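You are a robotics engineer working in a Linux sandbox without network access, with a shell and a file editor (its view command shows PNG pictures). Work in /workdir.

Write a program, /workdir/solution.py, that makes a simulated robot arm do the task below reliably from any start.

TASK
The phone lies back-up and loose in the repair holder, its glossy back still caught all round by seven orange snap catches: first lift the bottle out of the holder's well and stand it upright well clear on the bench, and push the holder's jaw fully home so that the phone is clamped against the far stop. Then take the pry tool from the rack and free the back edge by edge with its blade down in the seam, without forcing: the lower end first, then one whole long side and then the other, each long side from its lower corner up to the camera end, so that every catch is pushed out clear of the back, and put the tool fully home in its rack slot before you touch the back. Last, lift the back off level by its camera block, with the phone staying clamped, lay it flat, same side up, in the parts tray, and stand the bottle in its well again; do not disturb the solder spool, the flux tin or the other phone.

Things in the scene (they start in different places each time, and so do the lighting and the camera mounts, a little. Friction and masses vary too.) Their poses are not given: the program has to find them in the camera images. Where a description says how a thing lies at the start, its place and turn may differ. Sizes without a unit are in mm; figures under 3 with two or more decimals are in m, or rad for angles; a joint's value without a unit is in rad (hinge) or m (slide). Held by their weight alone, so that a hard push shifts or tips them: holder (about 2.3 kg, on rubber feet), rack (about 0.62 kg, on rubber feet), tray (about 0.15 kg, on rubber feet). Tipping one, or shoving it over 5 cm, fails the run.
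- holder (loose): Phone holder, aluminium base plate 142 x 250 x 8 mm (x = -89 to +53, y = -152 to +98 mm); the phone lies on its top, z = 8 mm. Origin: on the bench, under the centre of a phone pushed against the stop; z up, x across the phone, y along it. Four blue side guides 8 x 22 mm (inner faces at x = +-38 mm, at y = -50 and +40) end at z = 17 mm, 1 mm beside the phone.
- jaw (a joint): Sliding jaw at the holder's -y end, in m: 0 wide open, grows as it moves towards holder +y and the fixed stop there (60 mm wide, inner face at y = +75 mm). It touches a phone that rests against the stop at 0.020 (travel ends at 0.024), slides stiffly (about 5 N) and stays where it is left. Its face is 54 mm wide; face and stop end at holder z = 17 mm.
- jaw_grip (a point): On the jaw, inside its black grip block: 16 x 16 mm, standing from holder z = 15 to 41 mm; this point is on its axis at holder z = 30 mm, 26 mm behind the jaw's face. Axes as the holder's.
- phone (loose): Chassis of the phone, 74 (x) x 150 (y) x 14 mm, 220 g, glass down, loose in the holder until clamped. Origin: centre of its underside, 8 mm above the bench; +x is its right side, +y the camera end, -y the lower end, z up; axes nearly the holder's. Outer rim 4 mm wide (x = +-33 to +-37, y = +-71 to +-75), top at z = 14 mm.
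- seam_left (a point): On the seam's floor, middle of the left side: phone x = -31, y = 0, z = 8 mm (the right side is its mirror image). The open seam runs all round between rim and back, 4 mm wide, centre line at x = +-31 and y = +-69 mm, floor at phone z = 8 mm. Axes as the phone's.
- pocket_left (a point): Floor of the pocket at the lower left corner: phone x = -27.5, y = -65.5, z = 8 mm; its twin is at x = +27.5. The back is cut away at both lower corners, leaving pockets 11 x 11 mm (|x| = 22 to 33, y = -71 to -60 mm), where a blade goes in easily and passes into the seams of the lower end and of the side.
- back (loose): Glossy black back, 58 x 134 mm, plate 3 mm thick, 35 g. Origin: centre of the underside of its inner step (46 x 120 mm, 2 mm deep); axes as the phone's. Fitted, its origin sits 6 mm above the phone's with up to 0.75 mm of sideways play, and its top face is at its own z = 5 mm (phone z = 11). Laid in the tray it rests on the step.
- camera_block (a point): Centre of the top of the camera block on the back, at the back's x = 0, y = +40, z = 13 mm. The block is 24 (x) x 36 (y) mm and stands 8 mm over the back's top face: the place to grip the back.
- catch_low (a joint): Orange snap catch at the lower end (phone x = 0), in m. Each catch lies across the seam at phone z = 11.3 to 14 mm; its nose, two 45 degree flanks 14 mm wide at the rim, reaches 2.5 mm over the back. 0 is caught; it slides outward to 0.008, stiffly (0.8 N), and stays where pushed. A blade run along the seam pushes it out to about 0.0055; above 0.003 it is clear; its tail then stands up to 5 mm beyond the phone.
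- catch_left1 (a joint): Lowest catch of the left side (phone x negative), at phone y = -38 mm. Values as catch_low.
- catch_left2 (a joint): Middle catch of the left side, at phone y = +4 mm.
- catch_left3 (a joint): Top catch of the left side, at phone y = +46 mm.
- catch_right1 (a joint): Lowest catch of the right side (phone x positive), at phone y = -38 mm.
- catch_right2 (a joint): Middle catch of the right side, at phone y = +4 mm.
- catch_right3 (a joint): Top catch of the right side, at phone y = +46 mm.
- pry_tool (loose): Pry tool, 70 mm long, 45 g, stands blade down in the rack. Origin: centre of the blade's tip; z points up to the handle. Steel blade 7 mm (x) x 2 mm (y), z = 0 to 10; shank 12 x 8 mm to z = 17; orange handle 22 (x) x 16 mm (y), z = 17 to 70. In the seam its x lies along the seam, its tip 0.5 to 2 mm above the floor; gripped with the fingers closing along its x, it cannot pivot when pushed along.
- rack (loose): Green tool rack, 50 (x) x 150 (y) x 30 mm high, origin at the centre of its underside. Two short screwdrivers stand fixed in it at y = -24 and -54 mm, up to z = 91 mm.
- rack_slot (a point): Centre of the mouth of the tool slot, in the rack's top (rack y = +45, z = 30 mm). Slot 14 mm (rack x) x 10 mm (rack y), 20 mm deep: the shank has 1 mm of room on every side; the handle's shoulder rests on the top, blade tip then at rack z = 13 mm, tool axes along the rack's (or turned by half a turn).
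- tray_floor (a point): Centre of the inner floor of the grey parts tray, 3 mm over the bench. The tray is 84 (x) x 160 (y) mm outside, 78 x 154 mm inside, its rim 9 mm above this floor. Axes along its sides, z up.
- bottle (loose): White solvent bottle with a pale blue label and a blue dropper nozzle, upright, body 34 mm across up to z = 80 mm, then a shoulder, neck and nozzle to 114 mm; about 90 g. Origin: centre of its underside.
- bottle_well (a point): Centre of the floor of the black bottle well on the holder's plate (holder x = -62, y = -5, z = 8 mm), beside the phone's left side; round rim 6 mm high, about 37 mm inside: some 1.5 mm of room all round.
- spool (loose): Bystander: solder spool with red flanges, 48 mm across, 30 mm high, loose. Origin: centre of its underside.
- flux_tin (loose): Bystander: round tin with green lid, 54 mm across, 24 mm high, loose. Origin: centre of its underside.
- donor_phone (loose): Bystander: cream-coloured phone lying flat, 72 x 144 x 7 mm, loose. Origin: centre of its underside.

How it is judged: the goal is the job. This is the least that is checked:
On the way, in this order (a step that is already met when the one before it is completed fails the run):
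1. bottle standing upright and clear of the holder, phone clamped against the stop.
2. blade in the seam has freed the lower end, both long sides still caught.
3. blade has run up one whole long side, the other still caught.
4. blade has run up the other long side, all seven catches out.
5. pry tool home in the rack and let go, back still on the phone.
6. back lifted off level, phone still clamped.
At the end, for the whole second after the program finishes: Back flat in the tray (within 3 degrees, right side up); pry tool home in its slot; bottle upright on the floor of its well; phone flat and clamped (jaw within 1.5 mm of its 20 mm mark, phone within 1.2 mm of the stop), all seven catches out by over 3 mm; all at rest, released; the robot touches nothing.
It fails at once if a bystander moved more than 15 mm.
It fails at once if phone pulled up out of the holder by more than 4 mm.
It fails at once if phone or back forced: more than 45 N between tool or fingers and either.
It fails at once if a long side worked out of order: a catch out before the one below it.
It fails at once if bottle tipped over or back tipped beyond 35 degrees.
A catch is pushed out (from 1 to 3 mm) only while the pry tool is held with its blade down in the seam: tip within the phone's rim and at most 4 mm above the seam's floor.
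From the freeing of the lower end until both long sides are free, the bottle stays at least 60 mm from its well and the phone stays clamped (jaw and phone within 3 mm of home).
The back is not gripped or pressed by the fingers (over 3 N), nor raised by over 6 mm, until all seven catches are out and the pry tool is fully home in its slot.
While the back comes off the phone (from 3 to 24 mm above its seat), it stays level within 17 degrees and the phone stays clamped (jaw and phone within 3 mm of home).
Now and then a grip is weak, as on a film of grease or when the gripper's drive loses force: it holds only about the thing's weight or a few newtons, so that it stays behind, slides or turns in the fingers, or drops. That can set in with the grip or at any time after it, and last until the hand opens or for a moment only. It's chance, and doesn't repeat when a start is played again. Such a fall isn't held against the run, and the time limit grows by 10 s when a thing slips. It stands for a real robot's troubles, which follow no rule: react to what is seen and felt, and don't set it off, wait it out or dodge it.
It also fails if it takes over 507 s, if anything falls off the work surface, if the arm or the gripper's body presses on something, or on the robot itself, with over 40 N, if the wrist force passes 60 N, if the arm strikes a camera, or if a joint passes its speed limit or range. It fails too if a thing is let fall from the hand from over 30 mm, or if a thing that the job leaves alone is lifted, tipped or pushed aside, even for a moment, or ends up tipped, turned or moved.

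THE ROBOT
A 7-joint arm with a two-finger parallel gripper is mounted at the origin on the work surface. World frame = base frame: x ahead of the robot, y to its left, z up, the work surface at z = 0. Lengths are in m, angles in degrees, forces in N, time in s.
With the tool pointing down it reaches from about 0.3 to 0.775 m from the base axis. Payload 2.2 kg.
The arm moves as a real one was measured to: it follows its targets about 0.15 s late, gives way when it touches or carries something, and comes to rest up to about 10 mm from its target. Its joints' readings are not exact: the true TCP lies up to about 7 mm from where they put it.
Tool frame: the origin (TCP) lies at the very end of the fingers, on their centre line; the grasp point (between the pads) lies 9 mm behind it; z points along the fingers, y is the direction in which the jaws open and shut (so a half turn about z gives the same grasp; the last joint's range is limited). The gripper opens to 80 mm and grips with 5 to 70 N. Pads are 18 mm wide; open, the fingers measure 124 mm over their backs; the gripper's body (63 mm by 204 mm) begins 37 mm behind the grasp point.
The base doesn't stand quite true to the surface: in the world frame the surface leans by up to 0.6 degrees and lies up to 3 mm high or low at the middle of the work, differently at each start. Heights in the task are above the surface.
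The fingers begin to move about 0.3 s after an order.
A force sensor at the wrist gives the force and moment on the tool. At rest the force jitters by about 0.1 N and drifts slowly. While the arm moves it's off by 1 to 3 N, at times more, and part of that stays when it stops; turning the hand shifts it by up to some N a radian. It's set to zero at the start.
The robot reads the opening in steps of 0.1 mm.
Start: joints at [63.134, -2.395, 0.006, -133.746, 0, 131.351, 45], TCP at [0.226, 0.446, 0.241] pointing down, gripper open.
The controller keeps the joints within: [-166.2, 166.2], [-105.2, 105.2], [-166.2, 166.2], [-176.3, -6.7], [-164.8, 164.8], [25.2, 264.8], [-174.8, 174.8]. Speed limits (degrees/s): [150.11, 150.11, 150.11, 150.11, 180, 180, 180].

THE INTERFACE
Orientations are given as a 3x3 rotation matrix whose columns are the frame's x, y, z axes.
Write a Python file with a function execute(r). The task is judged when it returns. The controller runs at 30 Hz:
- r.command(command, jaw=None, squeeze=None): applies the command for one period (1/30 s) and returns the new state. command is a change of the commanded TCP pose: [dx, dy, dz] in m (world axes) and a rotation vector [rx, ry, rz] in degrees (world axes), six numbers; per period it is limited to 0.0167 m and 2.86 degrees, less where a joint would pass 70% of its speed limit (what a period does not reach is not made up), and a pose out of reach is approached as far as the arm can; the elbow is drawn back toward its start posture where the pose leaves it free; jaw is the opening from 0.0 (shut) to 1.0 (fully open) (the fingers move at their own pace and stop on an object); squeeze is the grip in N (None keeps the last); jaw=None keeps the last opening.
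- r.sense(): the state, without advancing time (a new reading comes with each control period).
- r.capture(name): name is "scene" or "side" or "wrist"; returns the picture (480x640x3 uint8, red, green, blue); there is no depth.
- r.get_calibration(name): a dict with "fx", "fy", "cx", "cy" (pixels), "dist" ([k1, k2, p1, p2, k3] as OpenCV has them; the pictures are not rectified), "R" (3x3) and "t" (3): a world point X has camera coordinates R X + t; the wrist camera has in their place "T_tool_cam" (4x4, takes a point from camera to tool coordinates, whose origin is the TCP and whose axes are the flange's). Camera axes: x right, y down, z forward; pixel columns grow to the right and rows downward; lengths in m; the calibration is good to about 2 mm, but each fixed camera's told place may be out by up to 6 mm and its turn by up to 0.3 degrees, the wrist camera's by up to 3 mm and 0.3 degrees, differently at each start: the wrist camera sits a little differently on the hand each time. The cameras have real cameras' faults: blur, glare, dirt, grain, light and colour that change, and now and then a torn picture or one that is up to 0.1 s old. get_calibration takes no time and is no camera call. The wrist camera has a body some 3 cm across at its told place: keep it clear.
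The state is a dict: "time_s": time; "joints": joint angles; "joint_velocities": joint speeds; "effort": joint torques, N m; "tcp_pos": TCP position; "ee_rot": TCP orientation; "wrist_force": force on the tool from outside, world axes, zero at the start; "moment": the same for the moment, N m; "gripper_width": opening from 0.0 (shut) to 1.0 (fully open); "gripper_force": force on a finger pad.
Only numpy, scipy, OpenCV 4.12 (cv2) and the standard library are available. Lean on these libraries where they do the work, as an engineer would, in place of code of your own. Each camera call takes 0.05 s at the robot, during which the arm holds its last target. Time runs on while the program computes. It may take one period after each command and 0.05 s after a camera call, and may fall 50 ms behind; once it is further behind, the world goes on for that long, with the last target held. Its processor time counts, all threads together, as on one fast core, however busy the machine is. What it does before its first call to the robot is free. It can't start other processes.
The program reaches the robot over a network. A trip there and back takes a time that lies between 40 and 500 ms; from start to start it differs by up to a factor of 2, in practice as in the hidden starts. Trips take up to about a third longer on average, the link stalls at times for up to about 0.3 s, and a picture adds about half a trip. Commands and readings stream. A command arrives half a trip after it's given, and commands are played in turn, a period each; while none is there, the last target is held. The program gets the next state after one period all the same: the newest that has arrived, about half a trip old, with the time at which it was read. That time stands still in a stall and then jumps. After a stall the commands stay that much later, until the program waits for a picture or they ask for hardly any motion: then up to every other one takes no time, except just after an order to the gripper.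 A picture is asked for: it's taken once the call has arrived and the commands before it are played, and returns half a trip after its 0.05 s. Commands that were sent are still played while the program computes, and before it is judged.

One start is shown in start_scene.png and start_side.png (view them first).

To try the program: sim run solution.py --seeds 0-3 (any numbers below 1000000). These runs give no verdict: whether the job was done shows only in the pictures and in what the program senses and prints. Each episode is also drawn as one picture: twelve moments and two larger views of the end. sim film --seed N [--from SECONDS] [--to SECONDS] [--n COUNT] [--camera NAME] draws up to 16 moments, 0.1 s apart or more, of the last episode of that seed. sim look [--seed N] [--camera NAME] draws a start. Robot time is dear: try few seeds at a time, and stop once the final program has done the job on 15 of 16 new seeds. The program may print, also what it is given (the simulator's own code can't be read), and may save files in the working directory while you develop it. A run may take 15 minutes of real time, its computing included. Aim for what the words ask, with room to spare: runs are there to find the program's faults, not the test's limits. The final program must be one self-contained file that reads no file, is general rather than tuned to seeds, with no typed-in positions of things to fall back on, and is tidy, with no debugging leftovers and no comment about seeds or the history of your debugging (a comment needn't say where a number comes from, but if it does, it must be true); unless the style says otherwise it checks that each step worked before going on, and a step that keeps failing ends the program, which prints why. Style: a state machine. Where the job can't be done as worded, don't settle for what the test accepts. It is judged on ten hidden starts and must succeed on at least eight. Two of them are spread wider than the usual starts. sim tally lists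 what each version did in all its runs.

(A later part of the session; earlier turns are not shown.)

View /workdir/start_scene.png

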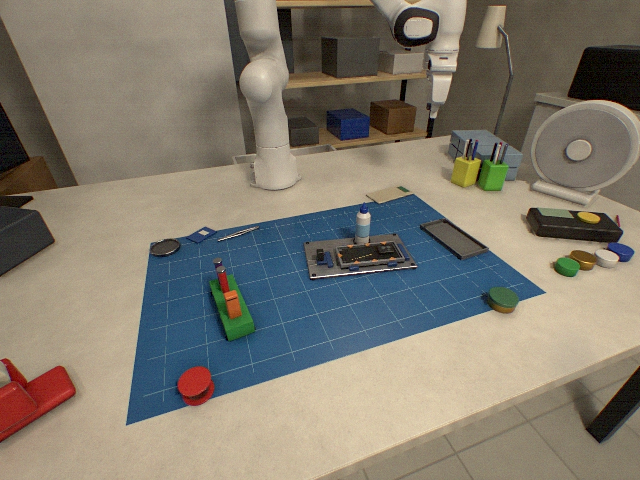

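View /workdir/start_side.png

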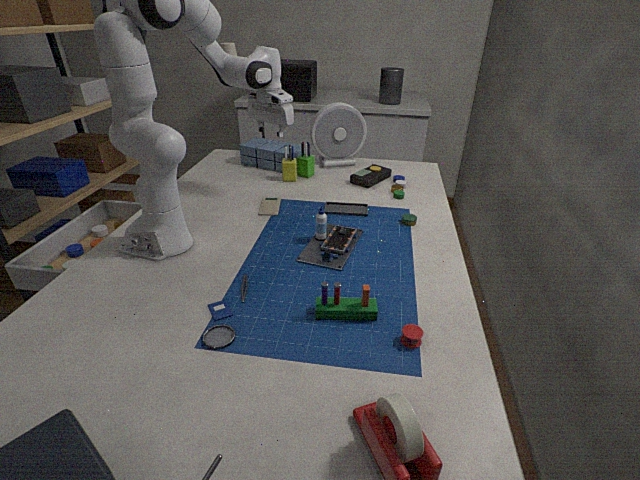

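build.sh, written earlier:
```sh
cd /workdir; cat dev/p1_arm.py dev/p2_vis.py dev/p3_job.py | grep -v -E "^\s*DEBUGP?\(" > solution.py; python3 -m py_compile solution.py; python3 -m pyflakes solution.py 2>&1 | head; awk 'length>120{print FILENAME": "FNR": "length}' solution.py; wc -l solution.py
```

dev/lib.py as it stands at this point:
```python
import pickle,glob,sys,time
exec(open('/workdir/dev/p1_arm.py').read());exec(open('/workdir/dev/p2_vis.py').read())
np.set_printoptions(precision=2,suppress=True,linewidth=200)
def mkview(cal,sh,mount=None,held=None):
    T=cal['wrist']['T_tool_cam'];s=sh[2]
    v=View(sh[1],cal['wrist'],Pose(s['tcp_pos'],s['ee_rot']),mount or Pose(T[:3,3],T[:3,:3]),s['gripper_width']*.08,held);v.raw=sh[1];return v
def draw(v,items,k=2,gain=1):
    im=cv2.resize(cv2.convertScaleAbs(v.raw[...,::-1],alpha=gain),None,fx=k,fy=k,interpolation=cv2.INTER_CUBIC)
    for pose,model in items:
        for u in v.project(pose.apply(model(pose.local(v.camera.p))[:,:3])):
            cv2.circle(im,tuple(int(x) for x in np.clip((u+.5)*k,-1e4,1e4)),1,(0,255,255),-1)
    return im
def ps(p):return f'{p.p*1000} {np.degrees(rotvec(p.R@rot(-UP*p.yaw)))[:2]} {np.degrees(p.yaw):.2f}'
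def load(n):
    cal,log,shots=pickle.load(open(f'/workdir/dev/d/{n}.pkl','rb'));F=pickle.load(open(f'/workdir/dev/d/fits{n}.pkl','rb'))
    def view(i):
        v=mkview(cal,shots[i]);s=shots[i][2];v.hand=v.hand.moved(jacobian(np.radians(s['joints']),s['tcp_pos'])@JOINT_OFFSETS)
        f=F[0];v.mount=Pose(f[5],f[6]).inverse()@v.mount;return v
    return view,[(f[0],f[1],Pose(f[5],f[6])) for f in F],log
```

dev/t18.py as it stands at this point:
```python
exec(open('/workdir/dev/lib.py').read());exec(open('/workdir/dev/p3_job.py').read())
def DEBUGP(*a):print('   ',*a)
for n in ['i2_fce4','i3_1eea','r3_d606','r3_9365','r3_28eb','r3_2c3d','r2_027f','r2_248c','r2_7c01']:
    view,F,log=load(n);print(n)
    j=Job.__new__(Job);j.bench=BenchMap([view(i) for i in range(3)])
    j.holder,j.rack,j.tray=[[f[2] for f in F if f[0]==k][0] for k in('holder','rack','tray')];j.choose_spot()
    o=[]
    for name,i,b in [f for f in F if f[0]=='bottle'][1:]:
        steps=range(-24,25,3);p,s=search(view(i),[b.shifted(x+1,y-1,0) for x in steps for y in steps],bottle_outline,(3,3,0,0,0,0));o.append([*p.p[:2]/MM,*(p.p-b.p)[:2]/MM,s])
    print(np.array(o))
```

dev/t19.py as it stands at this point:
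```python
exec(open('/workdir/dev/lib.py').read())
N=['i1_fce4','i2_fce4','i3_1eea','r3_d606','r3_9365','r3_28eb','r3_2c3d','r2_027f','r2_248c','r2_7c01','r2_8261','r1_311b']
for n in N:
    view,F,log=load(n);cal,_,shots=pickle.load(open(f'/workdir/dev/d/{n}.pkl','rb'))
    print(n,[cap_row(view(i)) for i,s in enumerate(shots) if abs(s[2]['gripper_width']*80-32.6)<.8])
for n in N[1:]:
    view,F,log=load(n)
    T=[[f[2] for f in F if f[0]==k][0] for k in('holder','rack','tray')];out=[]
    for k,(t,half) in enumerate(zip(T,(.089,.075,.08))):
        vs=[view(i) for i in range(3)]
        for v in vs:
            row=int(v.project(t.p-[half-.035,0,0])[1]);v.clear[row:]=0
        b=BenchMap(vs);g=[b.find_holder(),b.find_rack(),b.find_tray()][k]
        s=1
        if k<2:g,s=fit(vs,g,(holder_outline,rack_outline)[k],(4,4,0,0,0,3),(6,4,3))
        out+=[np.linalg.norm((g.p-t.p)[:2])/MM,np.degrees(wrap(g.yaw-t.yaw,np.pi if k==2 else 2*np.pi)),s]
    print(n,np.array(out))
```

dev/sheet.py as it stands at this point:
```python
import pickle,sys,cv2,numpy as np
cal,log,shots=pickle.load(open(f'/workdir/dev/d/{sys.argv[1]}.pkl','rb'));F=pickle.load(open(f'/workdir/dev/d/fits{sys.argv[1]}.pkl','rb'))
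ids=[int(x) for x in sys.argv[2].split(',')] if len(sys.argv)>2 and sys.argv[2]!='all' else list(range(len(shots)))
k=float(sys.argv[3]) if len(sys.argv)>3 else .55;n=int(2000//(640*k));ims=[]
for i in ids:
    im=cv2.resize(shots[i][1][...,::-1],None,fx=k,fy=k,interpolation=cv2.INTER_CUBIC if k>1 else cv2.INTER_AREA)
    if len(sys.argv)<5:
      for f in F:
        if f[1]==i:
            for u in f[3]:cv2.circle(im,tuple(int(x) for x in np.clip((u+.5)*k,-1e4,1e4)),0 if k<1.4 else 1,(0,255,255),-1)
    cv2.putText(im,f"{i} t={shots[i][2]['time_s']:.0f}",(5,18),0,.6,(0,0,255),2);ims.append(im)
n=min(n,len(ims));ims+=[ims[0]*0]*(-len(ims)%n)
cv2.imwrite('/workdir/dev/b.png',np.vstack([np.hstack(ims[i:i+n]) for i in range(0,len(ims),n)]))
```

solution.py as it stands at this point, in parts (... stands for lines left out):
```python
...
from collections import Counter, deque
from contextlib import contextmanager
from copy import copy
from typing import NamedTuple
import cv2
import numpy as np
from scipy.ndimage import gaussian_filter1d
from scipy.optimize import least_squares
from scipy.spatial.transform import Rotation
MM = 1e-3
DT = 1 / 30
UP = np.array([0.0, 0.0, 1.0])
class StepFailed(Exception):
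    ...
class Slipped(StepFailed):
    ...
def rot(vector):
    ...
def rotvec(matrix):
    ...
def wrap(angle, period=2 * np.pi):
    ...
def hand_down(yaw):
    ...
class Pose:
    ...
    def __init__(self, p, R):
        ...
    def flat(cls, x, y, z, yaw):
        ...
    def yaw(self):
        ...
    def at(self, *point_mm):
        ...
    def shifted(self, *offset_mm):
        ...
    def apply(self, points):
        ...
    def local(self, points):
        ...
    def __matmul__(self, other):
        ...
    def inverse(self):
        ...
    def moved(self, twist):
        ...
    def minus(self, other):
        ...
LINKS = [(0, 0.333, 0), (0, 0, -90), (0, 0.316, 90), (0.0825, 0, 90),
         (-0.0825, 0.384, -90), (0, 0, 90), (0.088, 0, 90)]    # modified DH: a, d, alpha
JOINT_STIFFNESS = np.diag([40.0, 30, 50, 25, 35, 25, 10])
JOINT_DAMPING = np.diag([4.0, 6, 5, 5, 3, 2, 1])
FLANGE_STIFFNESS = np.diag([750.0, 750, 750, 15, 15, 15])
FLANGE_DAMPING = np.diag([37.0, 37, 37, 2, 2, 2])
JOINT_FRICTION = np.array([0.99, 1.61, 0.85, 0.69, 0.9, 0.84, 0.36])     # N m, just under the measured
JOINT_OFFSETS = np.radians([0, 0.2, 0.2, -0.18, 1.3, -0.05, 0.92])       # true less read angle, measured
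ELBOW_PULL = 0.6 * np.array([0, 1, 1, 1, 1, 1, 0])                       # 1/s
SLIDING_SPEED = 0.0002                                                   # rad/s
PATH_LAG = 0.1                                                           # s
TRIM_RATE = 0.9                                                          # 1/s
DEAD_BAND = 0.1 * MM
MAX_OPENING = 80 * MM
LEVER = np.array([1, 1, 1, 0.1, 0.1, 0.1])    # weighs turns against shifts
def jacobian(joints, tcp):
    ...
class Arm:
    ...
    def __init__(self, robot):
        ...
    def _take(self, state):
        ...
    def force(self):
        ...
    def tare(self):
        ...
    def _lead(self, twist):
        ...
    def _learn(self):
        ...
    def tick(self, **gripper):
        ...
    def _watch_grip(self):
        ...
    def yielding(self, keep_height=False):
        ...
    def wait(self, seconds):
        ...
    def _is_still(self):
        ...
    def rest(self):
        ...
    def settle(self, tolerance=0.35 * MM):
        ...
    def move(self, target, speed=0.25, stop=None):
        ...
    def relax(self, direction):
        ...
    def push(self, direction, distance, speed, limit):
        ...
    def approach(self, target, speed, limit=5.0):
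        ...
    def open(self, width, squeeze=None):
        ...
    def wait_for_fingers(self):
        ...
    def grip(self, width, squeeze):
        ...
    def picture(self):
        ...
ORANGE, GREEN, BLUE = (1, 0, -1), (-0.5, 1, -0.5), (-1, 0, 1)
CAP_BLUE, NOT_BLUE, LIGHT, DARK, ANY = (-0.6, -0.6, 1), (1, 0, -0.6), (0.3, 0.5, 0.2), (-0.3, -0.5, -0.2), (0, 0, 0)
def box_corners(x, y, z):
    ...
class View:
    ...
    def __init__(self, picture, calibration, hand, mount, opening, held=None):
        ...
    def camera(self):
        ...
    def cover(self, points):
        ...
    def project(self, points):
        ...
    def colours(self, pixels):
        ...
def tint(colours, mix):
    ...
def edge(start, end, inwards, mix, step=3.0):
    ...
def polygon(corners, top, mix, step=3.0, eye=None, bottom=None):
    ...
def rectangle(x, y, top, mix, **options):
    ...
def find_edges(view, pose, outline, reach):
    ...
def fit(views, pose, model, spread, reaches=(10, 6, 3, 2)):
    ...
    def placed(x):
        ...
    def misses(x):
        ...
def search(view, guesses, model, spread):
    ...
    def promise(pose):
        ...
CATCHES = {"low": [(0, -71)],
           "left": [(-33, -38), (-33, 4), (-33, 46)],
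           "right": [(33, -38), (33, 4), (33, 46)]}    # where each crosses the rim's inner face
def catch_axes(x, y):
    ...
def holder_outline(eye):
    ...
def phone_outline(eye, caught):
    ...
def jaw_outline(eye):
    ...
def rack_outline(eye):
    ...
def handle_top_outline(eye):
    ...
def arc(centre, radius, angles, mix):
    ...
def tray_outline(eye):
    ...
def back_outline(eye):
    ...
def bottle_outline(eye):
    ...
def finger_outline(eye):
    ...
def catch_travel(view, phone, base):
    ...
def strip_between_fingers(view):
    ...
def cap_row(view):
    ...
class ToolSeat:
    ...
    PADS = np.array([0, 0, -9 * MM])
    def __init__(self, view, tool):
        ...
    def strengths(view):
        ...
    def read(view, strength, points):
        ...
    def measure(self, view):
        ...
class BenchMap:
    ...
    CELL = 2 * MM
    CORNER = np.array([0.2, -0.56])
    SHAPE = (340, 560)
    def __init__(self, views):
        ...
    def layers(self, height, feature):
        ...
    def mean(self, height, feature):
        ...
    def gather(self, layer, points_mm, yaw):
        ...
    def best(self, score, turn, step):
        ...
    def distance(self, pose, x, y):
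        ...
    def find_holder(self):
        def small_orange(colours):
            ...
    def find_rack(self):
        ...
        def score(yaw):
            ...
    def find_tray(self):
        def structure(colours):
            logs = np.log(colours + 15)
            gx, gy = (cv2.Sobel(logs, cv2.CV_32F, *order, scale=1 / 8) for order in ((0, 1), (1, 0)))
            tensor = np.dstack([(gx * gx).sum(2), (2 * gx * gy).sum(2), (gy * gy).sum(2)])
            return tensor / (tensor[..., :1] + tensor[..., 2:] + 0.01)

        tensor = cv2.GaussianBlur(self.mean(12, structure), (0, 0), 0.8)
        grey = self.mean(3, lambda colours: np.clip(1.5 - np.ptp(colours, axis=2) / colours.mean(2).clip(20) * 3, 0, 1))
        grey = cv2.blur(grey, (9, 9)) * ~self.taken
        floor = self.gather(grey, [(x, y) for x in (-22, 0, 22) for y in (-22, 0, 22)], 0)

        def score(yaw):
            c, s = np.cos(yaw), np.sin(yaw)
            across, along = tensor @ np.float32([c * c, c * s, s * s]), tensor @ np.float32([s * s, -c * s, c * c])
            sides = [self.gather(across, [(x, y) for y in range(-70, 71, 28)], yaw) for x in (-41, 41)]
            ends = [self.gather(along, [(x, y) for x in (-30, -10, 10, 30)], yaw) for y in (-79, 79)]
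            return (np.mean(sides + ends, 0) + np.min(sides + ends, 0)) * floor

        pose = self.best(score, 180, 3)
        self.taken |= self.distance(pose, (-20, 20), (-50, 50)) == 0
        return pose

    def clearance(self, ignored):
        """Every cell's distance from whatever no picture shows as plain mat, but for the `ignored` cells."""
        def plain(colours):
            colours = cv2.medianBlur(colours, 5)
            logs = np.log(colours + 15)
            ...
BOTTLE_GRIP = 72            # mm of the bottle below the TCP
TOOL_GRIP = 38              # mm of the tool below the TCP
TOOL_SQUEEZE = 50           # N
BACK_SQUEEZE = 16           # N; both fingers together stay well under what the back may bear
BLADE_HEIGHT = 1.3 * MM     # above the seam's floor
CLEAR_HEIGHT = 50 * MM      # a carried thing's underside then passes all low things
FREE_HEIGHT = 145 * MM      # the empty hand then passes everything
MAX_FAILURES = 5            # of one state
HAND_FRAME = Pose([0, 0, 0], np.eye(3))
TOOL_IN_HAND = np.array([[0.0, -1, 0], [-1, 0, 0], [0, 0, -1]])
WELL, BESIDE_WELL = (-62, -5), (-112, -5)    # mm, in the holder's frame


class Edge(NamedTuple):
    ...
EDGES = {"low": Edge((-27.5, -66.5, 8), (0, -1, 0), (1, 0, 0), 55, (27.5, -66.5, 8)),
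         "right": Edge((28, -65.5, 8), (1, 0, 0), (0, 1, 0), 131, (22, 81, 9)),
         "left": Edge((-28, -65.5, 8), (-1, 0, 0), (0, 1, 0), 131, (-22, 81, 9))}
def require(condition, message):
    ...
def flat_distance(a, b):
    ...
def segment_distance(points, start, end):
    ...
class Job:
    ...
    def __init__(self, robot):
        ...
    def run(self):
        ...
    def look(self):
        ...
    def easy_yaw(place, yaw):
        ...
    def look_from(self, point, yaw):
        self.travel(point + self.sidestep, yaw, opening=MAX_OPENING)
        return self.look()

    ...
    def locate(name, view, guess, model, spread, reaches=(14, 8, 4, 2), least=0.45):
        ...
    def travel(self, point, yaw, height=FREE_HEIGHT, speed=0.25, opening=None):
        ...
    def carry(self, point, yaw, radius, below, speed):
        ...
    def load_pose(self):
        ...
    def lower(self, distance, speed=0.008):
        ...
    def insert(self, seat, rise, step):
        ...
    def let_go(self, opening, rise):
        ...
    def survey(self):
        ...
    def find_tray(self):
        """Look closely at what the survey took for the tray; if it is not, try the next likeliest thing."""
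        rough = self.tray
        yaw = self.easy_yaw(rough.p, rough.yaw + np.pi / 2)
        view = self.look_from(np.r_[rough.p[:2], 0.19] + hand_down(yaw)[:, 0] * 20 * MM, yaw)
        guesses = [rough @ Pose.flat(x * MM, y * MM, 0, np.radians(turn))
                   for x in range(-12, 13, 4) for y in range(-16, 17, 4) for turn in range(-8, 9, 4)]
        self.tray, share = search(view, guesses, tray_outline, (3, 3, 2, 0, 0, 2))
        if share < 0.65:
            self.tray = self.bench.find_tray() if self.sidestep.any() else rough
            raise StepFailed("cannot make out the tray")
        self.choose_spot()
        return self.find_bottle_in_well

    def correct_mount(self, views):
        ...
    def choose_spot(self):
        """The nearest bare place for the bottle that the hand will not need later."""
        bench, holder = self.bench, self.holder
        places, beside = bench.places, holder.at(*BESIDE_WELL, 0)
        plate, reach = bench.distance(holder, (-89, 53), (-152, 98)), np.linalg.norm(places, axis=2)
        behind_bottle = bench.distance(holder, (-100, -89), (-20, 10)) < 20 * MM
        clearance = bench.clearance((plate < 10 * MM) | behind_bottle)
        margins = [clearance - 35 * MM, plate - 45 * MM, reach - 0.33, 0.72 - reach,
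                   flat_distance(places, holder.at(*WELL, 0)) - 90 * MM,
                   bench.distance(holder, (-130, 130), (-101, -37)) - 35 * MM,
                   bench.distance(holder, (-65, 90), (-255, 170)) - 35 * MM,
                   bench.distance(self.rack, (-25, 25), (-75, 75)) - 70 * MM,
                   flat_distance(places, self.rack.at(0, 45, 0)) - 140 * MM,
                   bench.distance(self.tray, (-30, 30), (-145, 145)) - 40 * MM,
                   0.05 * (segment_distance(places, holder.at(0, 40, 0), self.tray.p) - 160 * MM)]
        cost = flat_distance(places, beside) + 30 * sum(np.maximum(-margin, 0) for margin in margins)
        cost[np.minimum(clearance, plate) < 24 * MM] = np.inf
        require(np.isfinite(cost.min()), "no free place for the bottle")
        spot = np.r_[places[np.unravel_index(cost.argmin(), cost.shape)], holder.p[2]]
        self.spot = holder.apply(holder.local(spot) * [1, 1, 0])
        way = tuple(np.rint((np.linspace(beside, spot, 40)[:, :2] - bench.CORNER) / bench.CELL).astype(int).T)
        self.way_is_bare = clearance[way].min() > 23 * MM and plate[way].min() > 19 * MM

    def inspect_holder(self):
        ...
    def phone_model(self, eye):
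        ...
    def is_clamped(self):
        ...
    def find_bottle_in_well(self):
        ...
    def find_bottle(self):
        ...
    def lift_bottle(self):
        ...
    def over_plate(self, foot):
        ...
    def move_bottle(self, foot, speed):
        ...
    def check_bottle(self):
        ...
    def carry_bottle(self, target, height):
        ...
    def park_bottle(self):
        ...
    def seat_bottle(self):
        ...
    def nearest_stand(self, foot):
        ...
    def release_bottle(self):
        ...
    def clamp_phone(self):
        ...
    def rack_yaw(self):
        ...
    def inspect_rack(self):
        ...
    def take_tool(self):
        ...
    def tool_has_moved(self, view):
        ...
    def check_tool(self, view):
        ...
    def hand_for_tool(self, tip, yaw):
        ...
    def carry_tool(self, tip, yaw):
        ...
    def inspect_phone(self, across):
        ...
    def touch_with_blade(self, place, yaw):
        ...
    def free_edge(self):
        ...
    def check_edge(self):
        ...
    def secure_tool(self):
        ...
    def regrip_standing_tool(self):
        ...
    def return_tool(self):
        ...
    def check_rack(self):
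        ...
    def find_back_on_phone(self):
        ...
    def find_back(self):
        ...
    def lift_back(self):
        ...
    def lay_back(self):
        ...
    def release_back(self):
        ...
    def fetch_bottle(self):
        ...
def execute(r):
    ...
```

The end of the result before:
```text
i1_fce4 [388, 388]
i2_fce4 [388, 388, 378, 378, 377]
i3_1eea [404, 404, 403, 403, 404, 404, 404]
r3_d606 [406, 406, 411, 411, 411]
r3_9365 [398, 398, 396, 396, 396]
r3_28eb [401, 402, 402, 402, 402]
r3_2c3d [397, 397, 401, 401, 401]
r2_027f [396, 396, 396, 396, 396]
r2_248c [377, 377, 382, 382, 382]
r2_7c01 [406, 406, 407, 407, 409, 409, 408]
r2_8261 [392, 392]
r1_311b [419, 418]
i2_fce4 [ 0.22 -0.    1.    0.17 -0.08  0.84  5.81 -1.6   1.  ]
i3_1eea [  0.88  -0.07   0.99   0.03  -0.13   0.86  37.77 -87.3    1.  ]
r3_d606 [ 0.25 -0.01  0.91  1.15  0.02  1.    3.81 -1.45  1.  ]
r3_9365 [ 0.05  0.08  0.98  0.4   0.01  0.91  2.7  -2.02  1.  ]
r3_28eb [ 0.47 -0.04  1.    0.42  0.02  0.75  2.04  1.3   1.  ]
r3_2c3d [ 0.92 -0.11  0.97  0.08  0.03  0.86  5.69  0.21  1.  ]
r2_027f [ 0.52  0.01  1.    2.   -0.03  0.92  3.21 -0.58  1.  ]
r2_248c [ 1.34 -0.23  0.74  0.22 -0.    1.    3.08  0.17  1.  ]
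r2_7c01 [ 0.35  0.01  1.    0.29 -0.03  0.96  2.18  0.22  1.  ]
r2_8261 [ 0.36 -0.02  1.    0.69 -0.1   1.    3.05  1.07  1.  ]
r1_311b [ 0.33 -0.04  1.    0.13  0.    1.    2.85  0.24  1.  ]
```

```bash
cd /workdir; python3 - <<'E'
def sub(s,a,b,n=1):
    assert s.count(a)==n,(a,s.count(a));return s.replace(a,b)
s=open('dev/p2_vis.py').read()
s=sub(s,'''        pose = self.best(score, 180, 3)
        self.taken |= self.distance(pose, (-20, 20), (-50, 50)) == 0
        return pose
''','''        return self.best(score, 180, 3)
''')
open('dev/p2_vis.py','w').write(s)
s=open('dev/p3_job.py').read()
s=sub(s,'''            self.tray = self.bench.find_tray() if self.sidestep.any() else rough
''','''            self.bench.views.append(view)
            if self.sidestep.any():    # not the first failure: rule this place out
                self.bench.taken |= self.bench.distance(rough, (-20, 20), (-50, 50)) == 0
            self.tray = self.bench.find_tray()
''')
s=sub(s,'if it is not, try the next likeliest thing."""','if it is not, search the map again."""')
s=sub(s,'''        self.travel(point + self.sidestep, yaw, opening=MAX_OPENING)
''','''        point = point + self.sidestep
        point[:2] *= min(1, EASY_REACH / np.linalg.norm(point[:2]))
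        self.travel(point, yaw, opening=MAX_OPENING)
''')
s=sub(s,'''MAX_FAILURES = 5 ''','''EASY_REACH = 0.74           # from the base axis
MAX_FAILURES = 5 ''')
s=sub(s,"reach - 0.33, 0.72 - reach","reach - 0.33, EASY_REACH - reach")
open('dev/p3_job.py','w').write(s)
E
cat > dev/t19.py <<'E'
exec(open('/workdir/dev/lib.py').read())
view,F,log=load('i3_1eea');t=[f[2] for f in F if f[0]=='tray'][0]
vs=[view(i) for i in range(3)]
for v in vs: v.clear[int(v.project(t.p-[.045,0,0])[1]):]=0
b=BenchMap(vs);b.find_holder();b.find_rack();print(ps(b.find_tray()));b.views.append(view(3));print(ps(b.find_tray()),ps(t))
E
python3 dev/t19.py; bash dev/build.sh; sim run solution.py --seeds 40-43 > dev/f2.txt 2>&1; grep -v -E "s  [a-z_]+$" dev/f2.txt
cat > dev/ends.py <<'E'
import cv2,numpy as np,sys,glob,os
ims=[]
for s in sys.argv[1:]:
    f=max(glob.glob(f'/workdir/pics/film_*_{s}.png'),key=os.path.getmtime);im=cv2.imread(f)
    ims.append(np.hstack([cv2.resize(im[:225,:300],None,fx=2,fy=2)[:,60:460],cv2.resize(im[450:675,900:],None,fx=2,fy=2)[:,60:460],im[675:]]))
cv2.imwrite('/workdir/dev/b.png',np.vstack(ims))
E
python3 dev/ends.py 40 41 42 43
```

View /workdir/dev/b.png

```text
[ 488. -318.    0.] [0. 0.] 3.00
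[ 450. -326.    0.] [0. 0.] 90.00 [ 451.23 -326.63    2.83] [0. 0.] 90.30
1337 solution.py
seed 40: ran (347.24 s, 2.38 s of it while the program computed)
  peaks (forces smoothed over 0.04 s; joint_speed as a share of its limit): {'wrist_N': 10.03, 'joint_speed': 0.38}
  printed:
              low catches stand out by [5.2] mm
              right catches stand out by [5.2 5.  5.2] mm
              left catches stand out by [5.8 5.8 5.2] mm
     242.4 s  lift_back failed: the grip went weak
     304.6 s  lift_bottle failed: the grip went weak
    Done.
seed 41: ran (340.89 s, 2.58 s of it while the program computed)
  peaks (forces smoothed over 0.04 s; joint_speed as a share of its limit): {'wrist_N': 9.69, 'joint_speed': 0.33}
  printed:
      34.9 s  lift_bottle failed: the grip went weak
              low catches stand out by [5.8] mm
              right catches stand out by [5.8 5.2 5.5] mm
              left catches stand out by [5.8 5.5 4.8] mm
     261.9 s  lift_back failed: the grip went weak
    Done.
seed 42: ran (133.03 s, 1.38 s of it while the program computed)
  peaks (forces smoothed over 0.04 s; joint_speed as a share of its limit): {'wrist_N': 10.02, 'joint_speed': 0.34}
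  printed:
      77.8 s  take_tool failed: cannot make out the pry tool
      94.0 s  take_tool failed: the fingers closed to 0.4 mm, not 22 mm
     110.8 s  take_tool failed: the fingers closed to 0.4 mm, not 22 mm
     125.3 s  take_tool failed: the fingers closed to 0.4 mm, not 22 mm
     131.5 s  take_tool failed: cannot make out the pry tool
    Giving up: take_tool keeps failing (cannot make out the pry tool).
seed 43: ran (350.11 s, 2.37 s of it while the program computed)
  peaks (forces smoothed over 0.04 s; joint_speed as a share of its limit): {'wrist_N': 9.41, 'joint_speed': 0.33}
  printed:
      81.4 s  take_tool failed: the grip went weak
              low catches stand out by [6.2] mm
              right catches stand out by [6.  5.5 6. ] mm
              left catches stand out by [5.8 5.2 4.8] mm
     250.1 s  lift_back failed: the grip went weak
     308.4 s  lift_bottle failed: the grip went weak
    Done.
seed 40 drawn, picture: /workdir/pics/film_29_40.png
seed 41 drawn, picture: /workdir/pics/film_29_41.png
seed 42 drawn, picture: /workdir/pics/film_29_42.png
seed 43 drawn, picture: /workdir/pics/film_29_43.png
4 run
```

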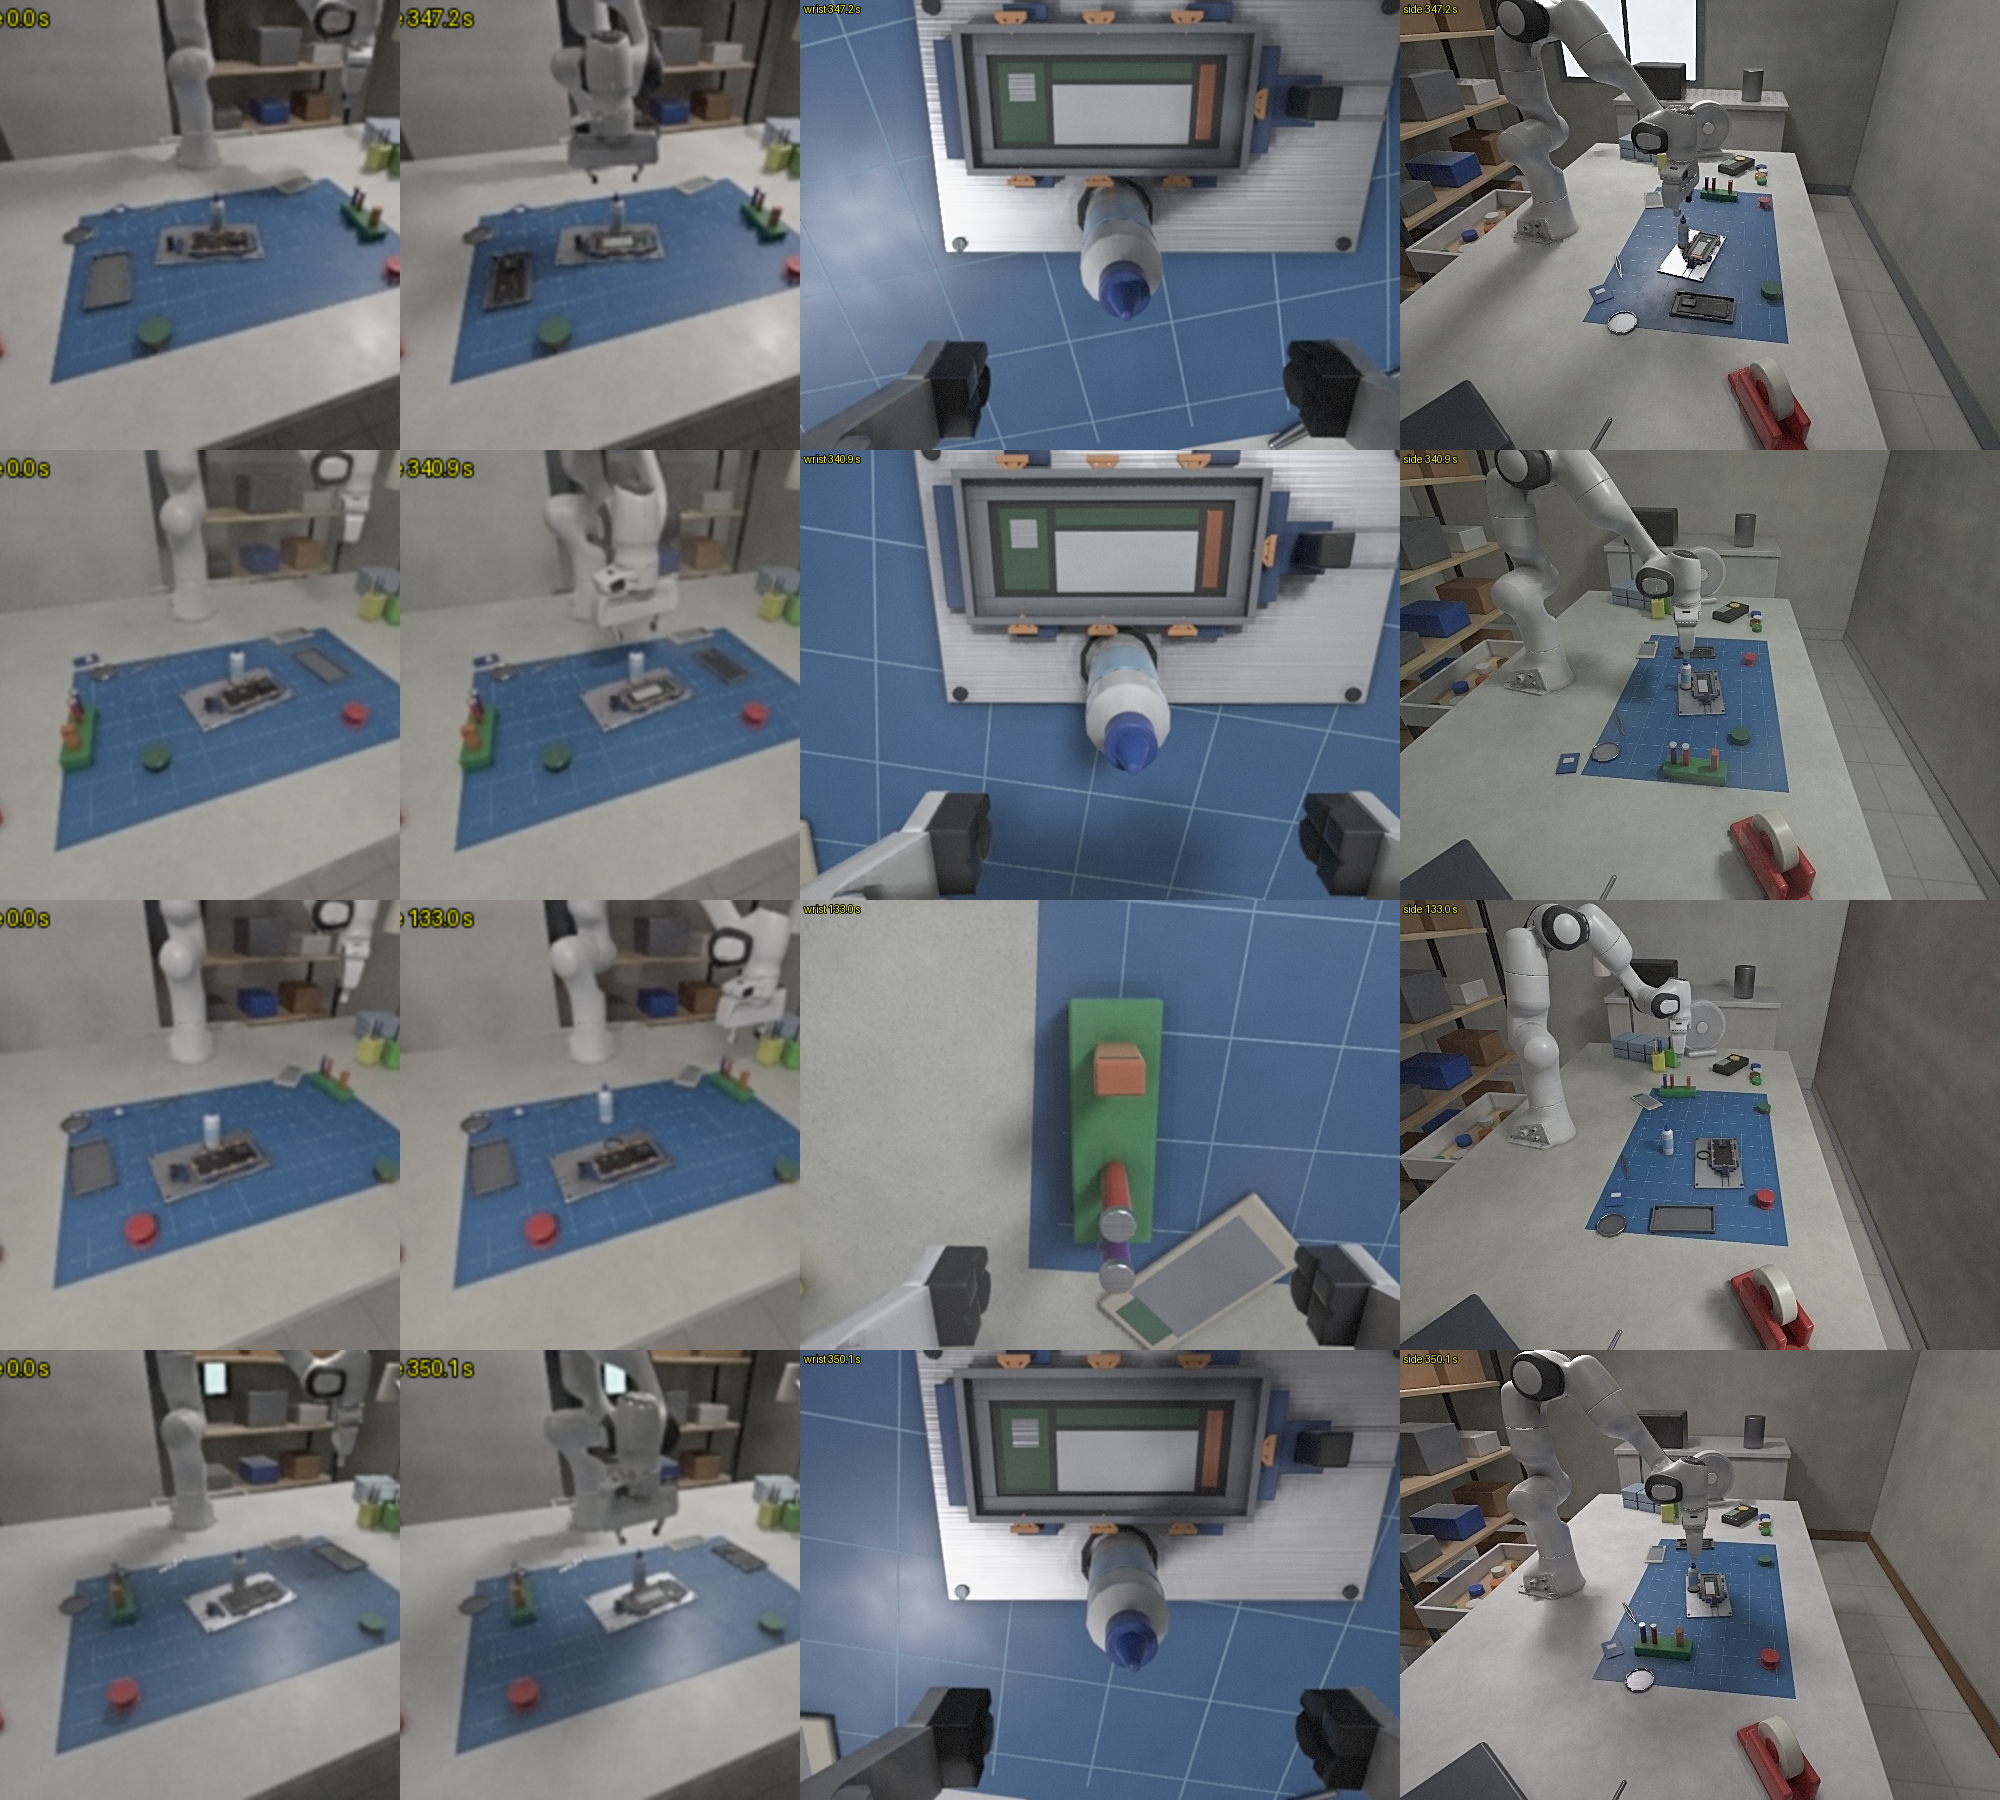

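```bash
cd /workdir; (cat dev/p1_arm.py dev/p2_vis.py dev/p3_job.py; echo "_NAME='s1'"; cat dev/rec.py dev/dbg.py; cat <<'E'
def _stop(self):
    self.inspect_rack()
Job.find_bottle_in_well=_stop
E
) > dev/run_s.py; sim run dev/run_s.py --seeds 42 > dev/s1.txt 2>&1; cat dev/s1.txt; python3 dev/sheet.py s1_$(grep TAG dev/s1.txt | awk '{print $2}') 0,1,2,3,4,5 1
```

View /workdir/dev/b.png

```text
seed 42: ran (24.14 s, 1.15 s of it while the program computed)
  peaks (forces smoothed over 0.04 s; joint_speed as a share of its limit): {'wrist_N': 1.6, 'joint_speed': 0.24}
  printed:
    TAG 185b
       0.0 s  survey
          fit fingers 1 [ 0.26 -0.83 -0.09] [0. 0.] 0.0 0.7
          fit holder 1 [590.96 -70.51   0.  ] [0. 0.] 5.81 0.65
          fit rack 1 [393.15 347.92   0.  ] [0. 0.] -85.67 0.86
      11.8 s  find_tray
          fit tray 3 [ 501.06 -345.96    1.02] [0. 0.] 95.0 0.97
          16.3 spot [ 0.41 -0.06  0.  ] [-177.38   24.58    0.  ] 0.07 True
      16.3 s  _stop
          fit rack 4 [400.81 349.68   5.48] [0. 0.] -85.35 0.7
          fit pry tool 4 [446.96 352.93  18.48] [0. 0.] -85.55 0.48
          22.6 tool in rack [ 0.51 46.26 13.  ]
    Done.
seed 42 drawn, picture: /workdir/pics/film_30_42.png
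1 run
Traceback (most recent call last):
  File "/workdir/dev/sheet.py", line 6, in <module>
    im=cv2.resize(shots[i][1][...,::-1],None,fx=k,fy=k,interpolation=cv2.INTER_CUBIC if k>1 else cv2.INTER_AREA)
                  ~~~~~^^^
IndexError: list index out of range
```

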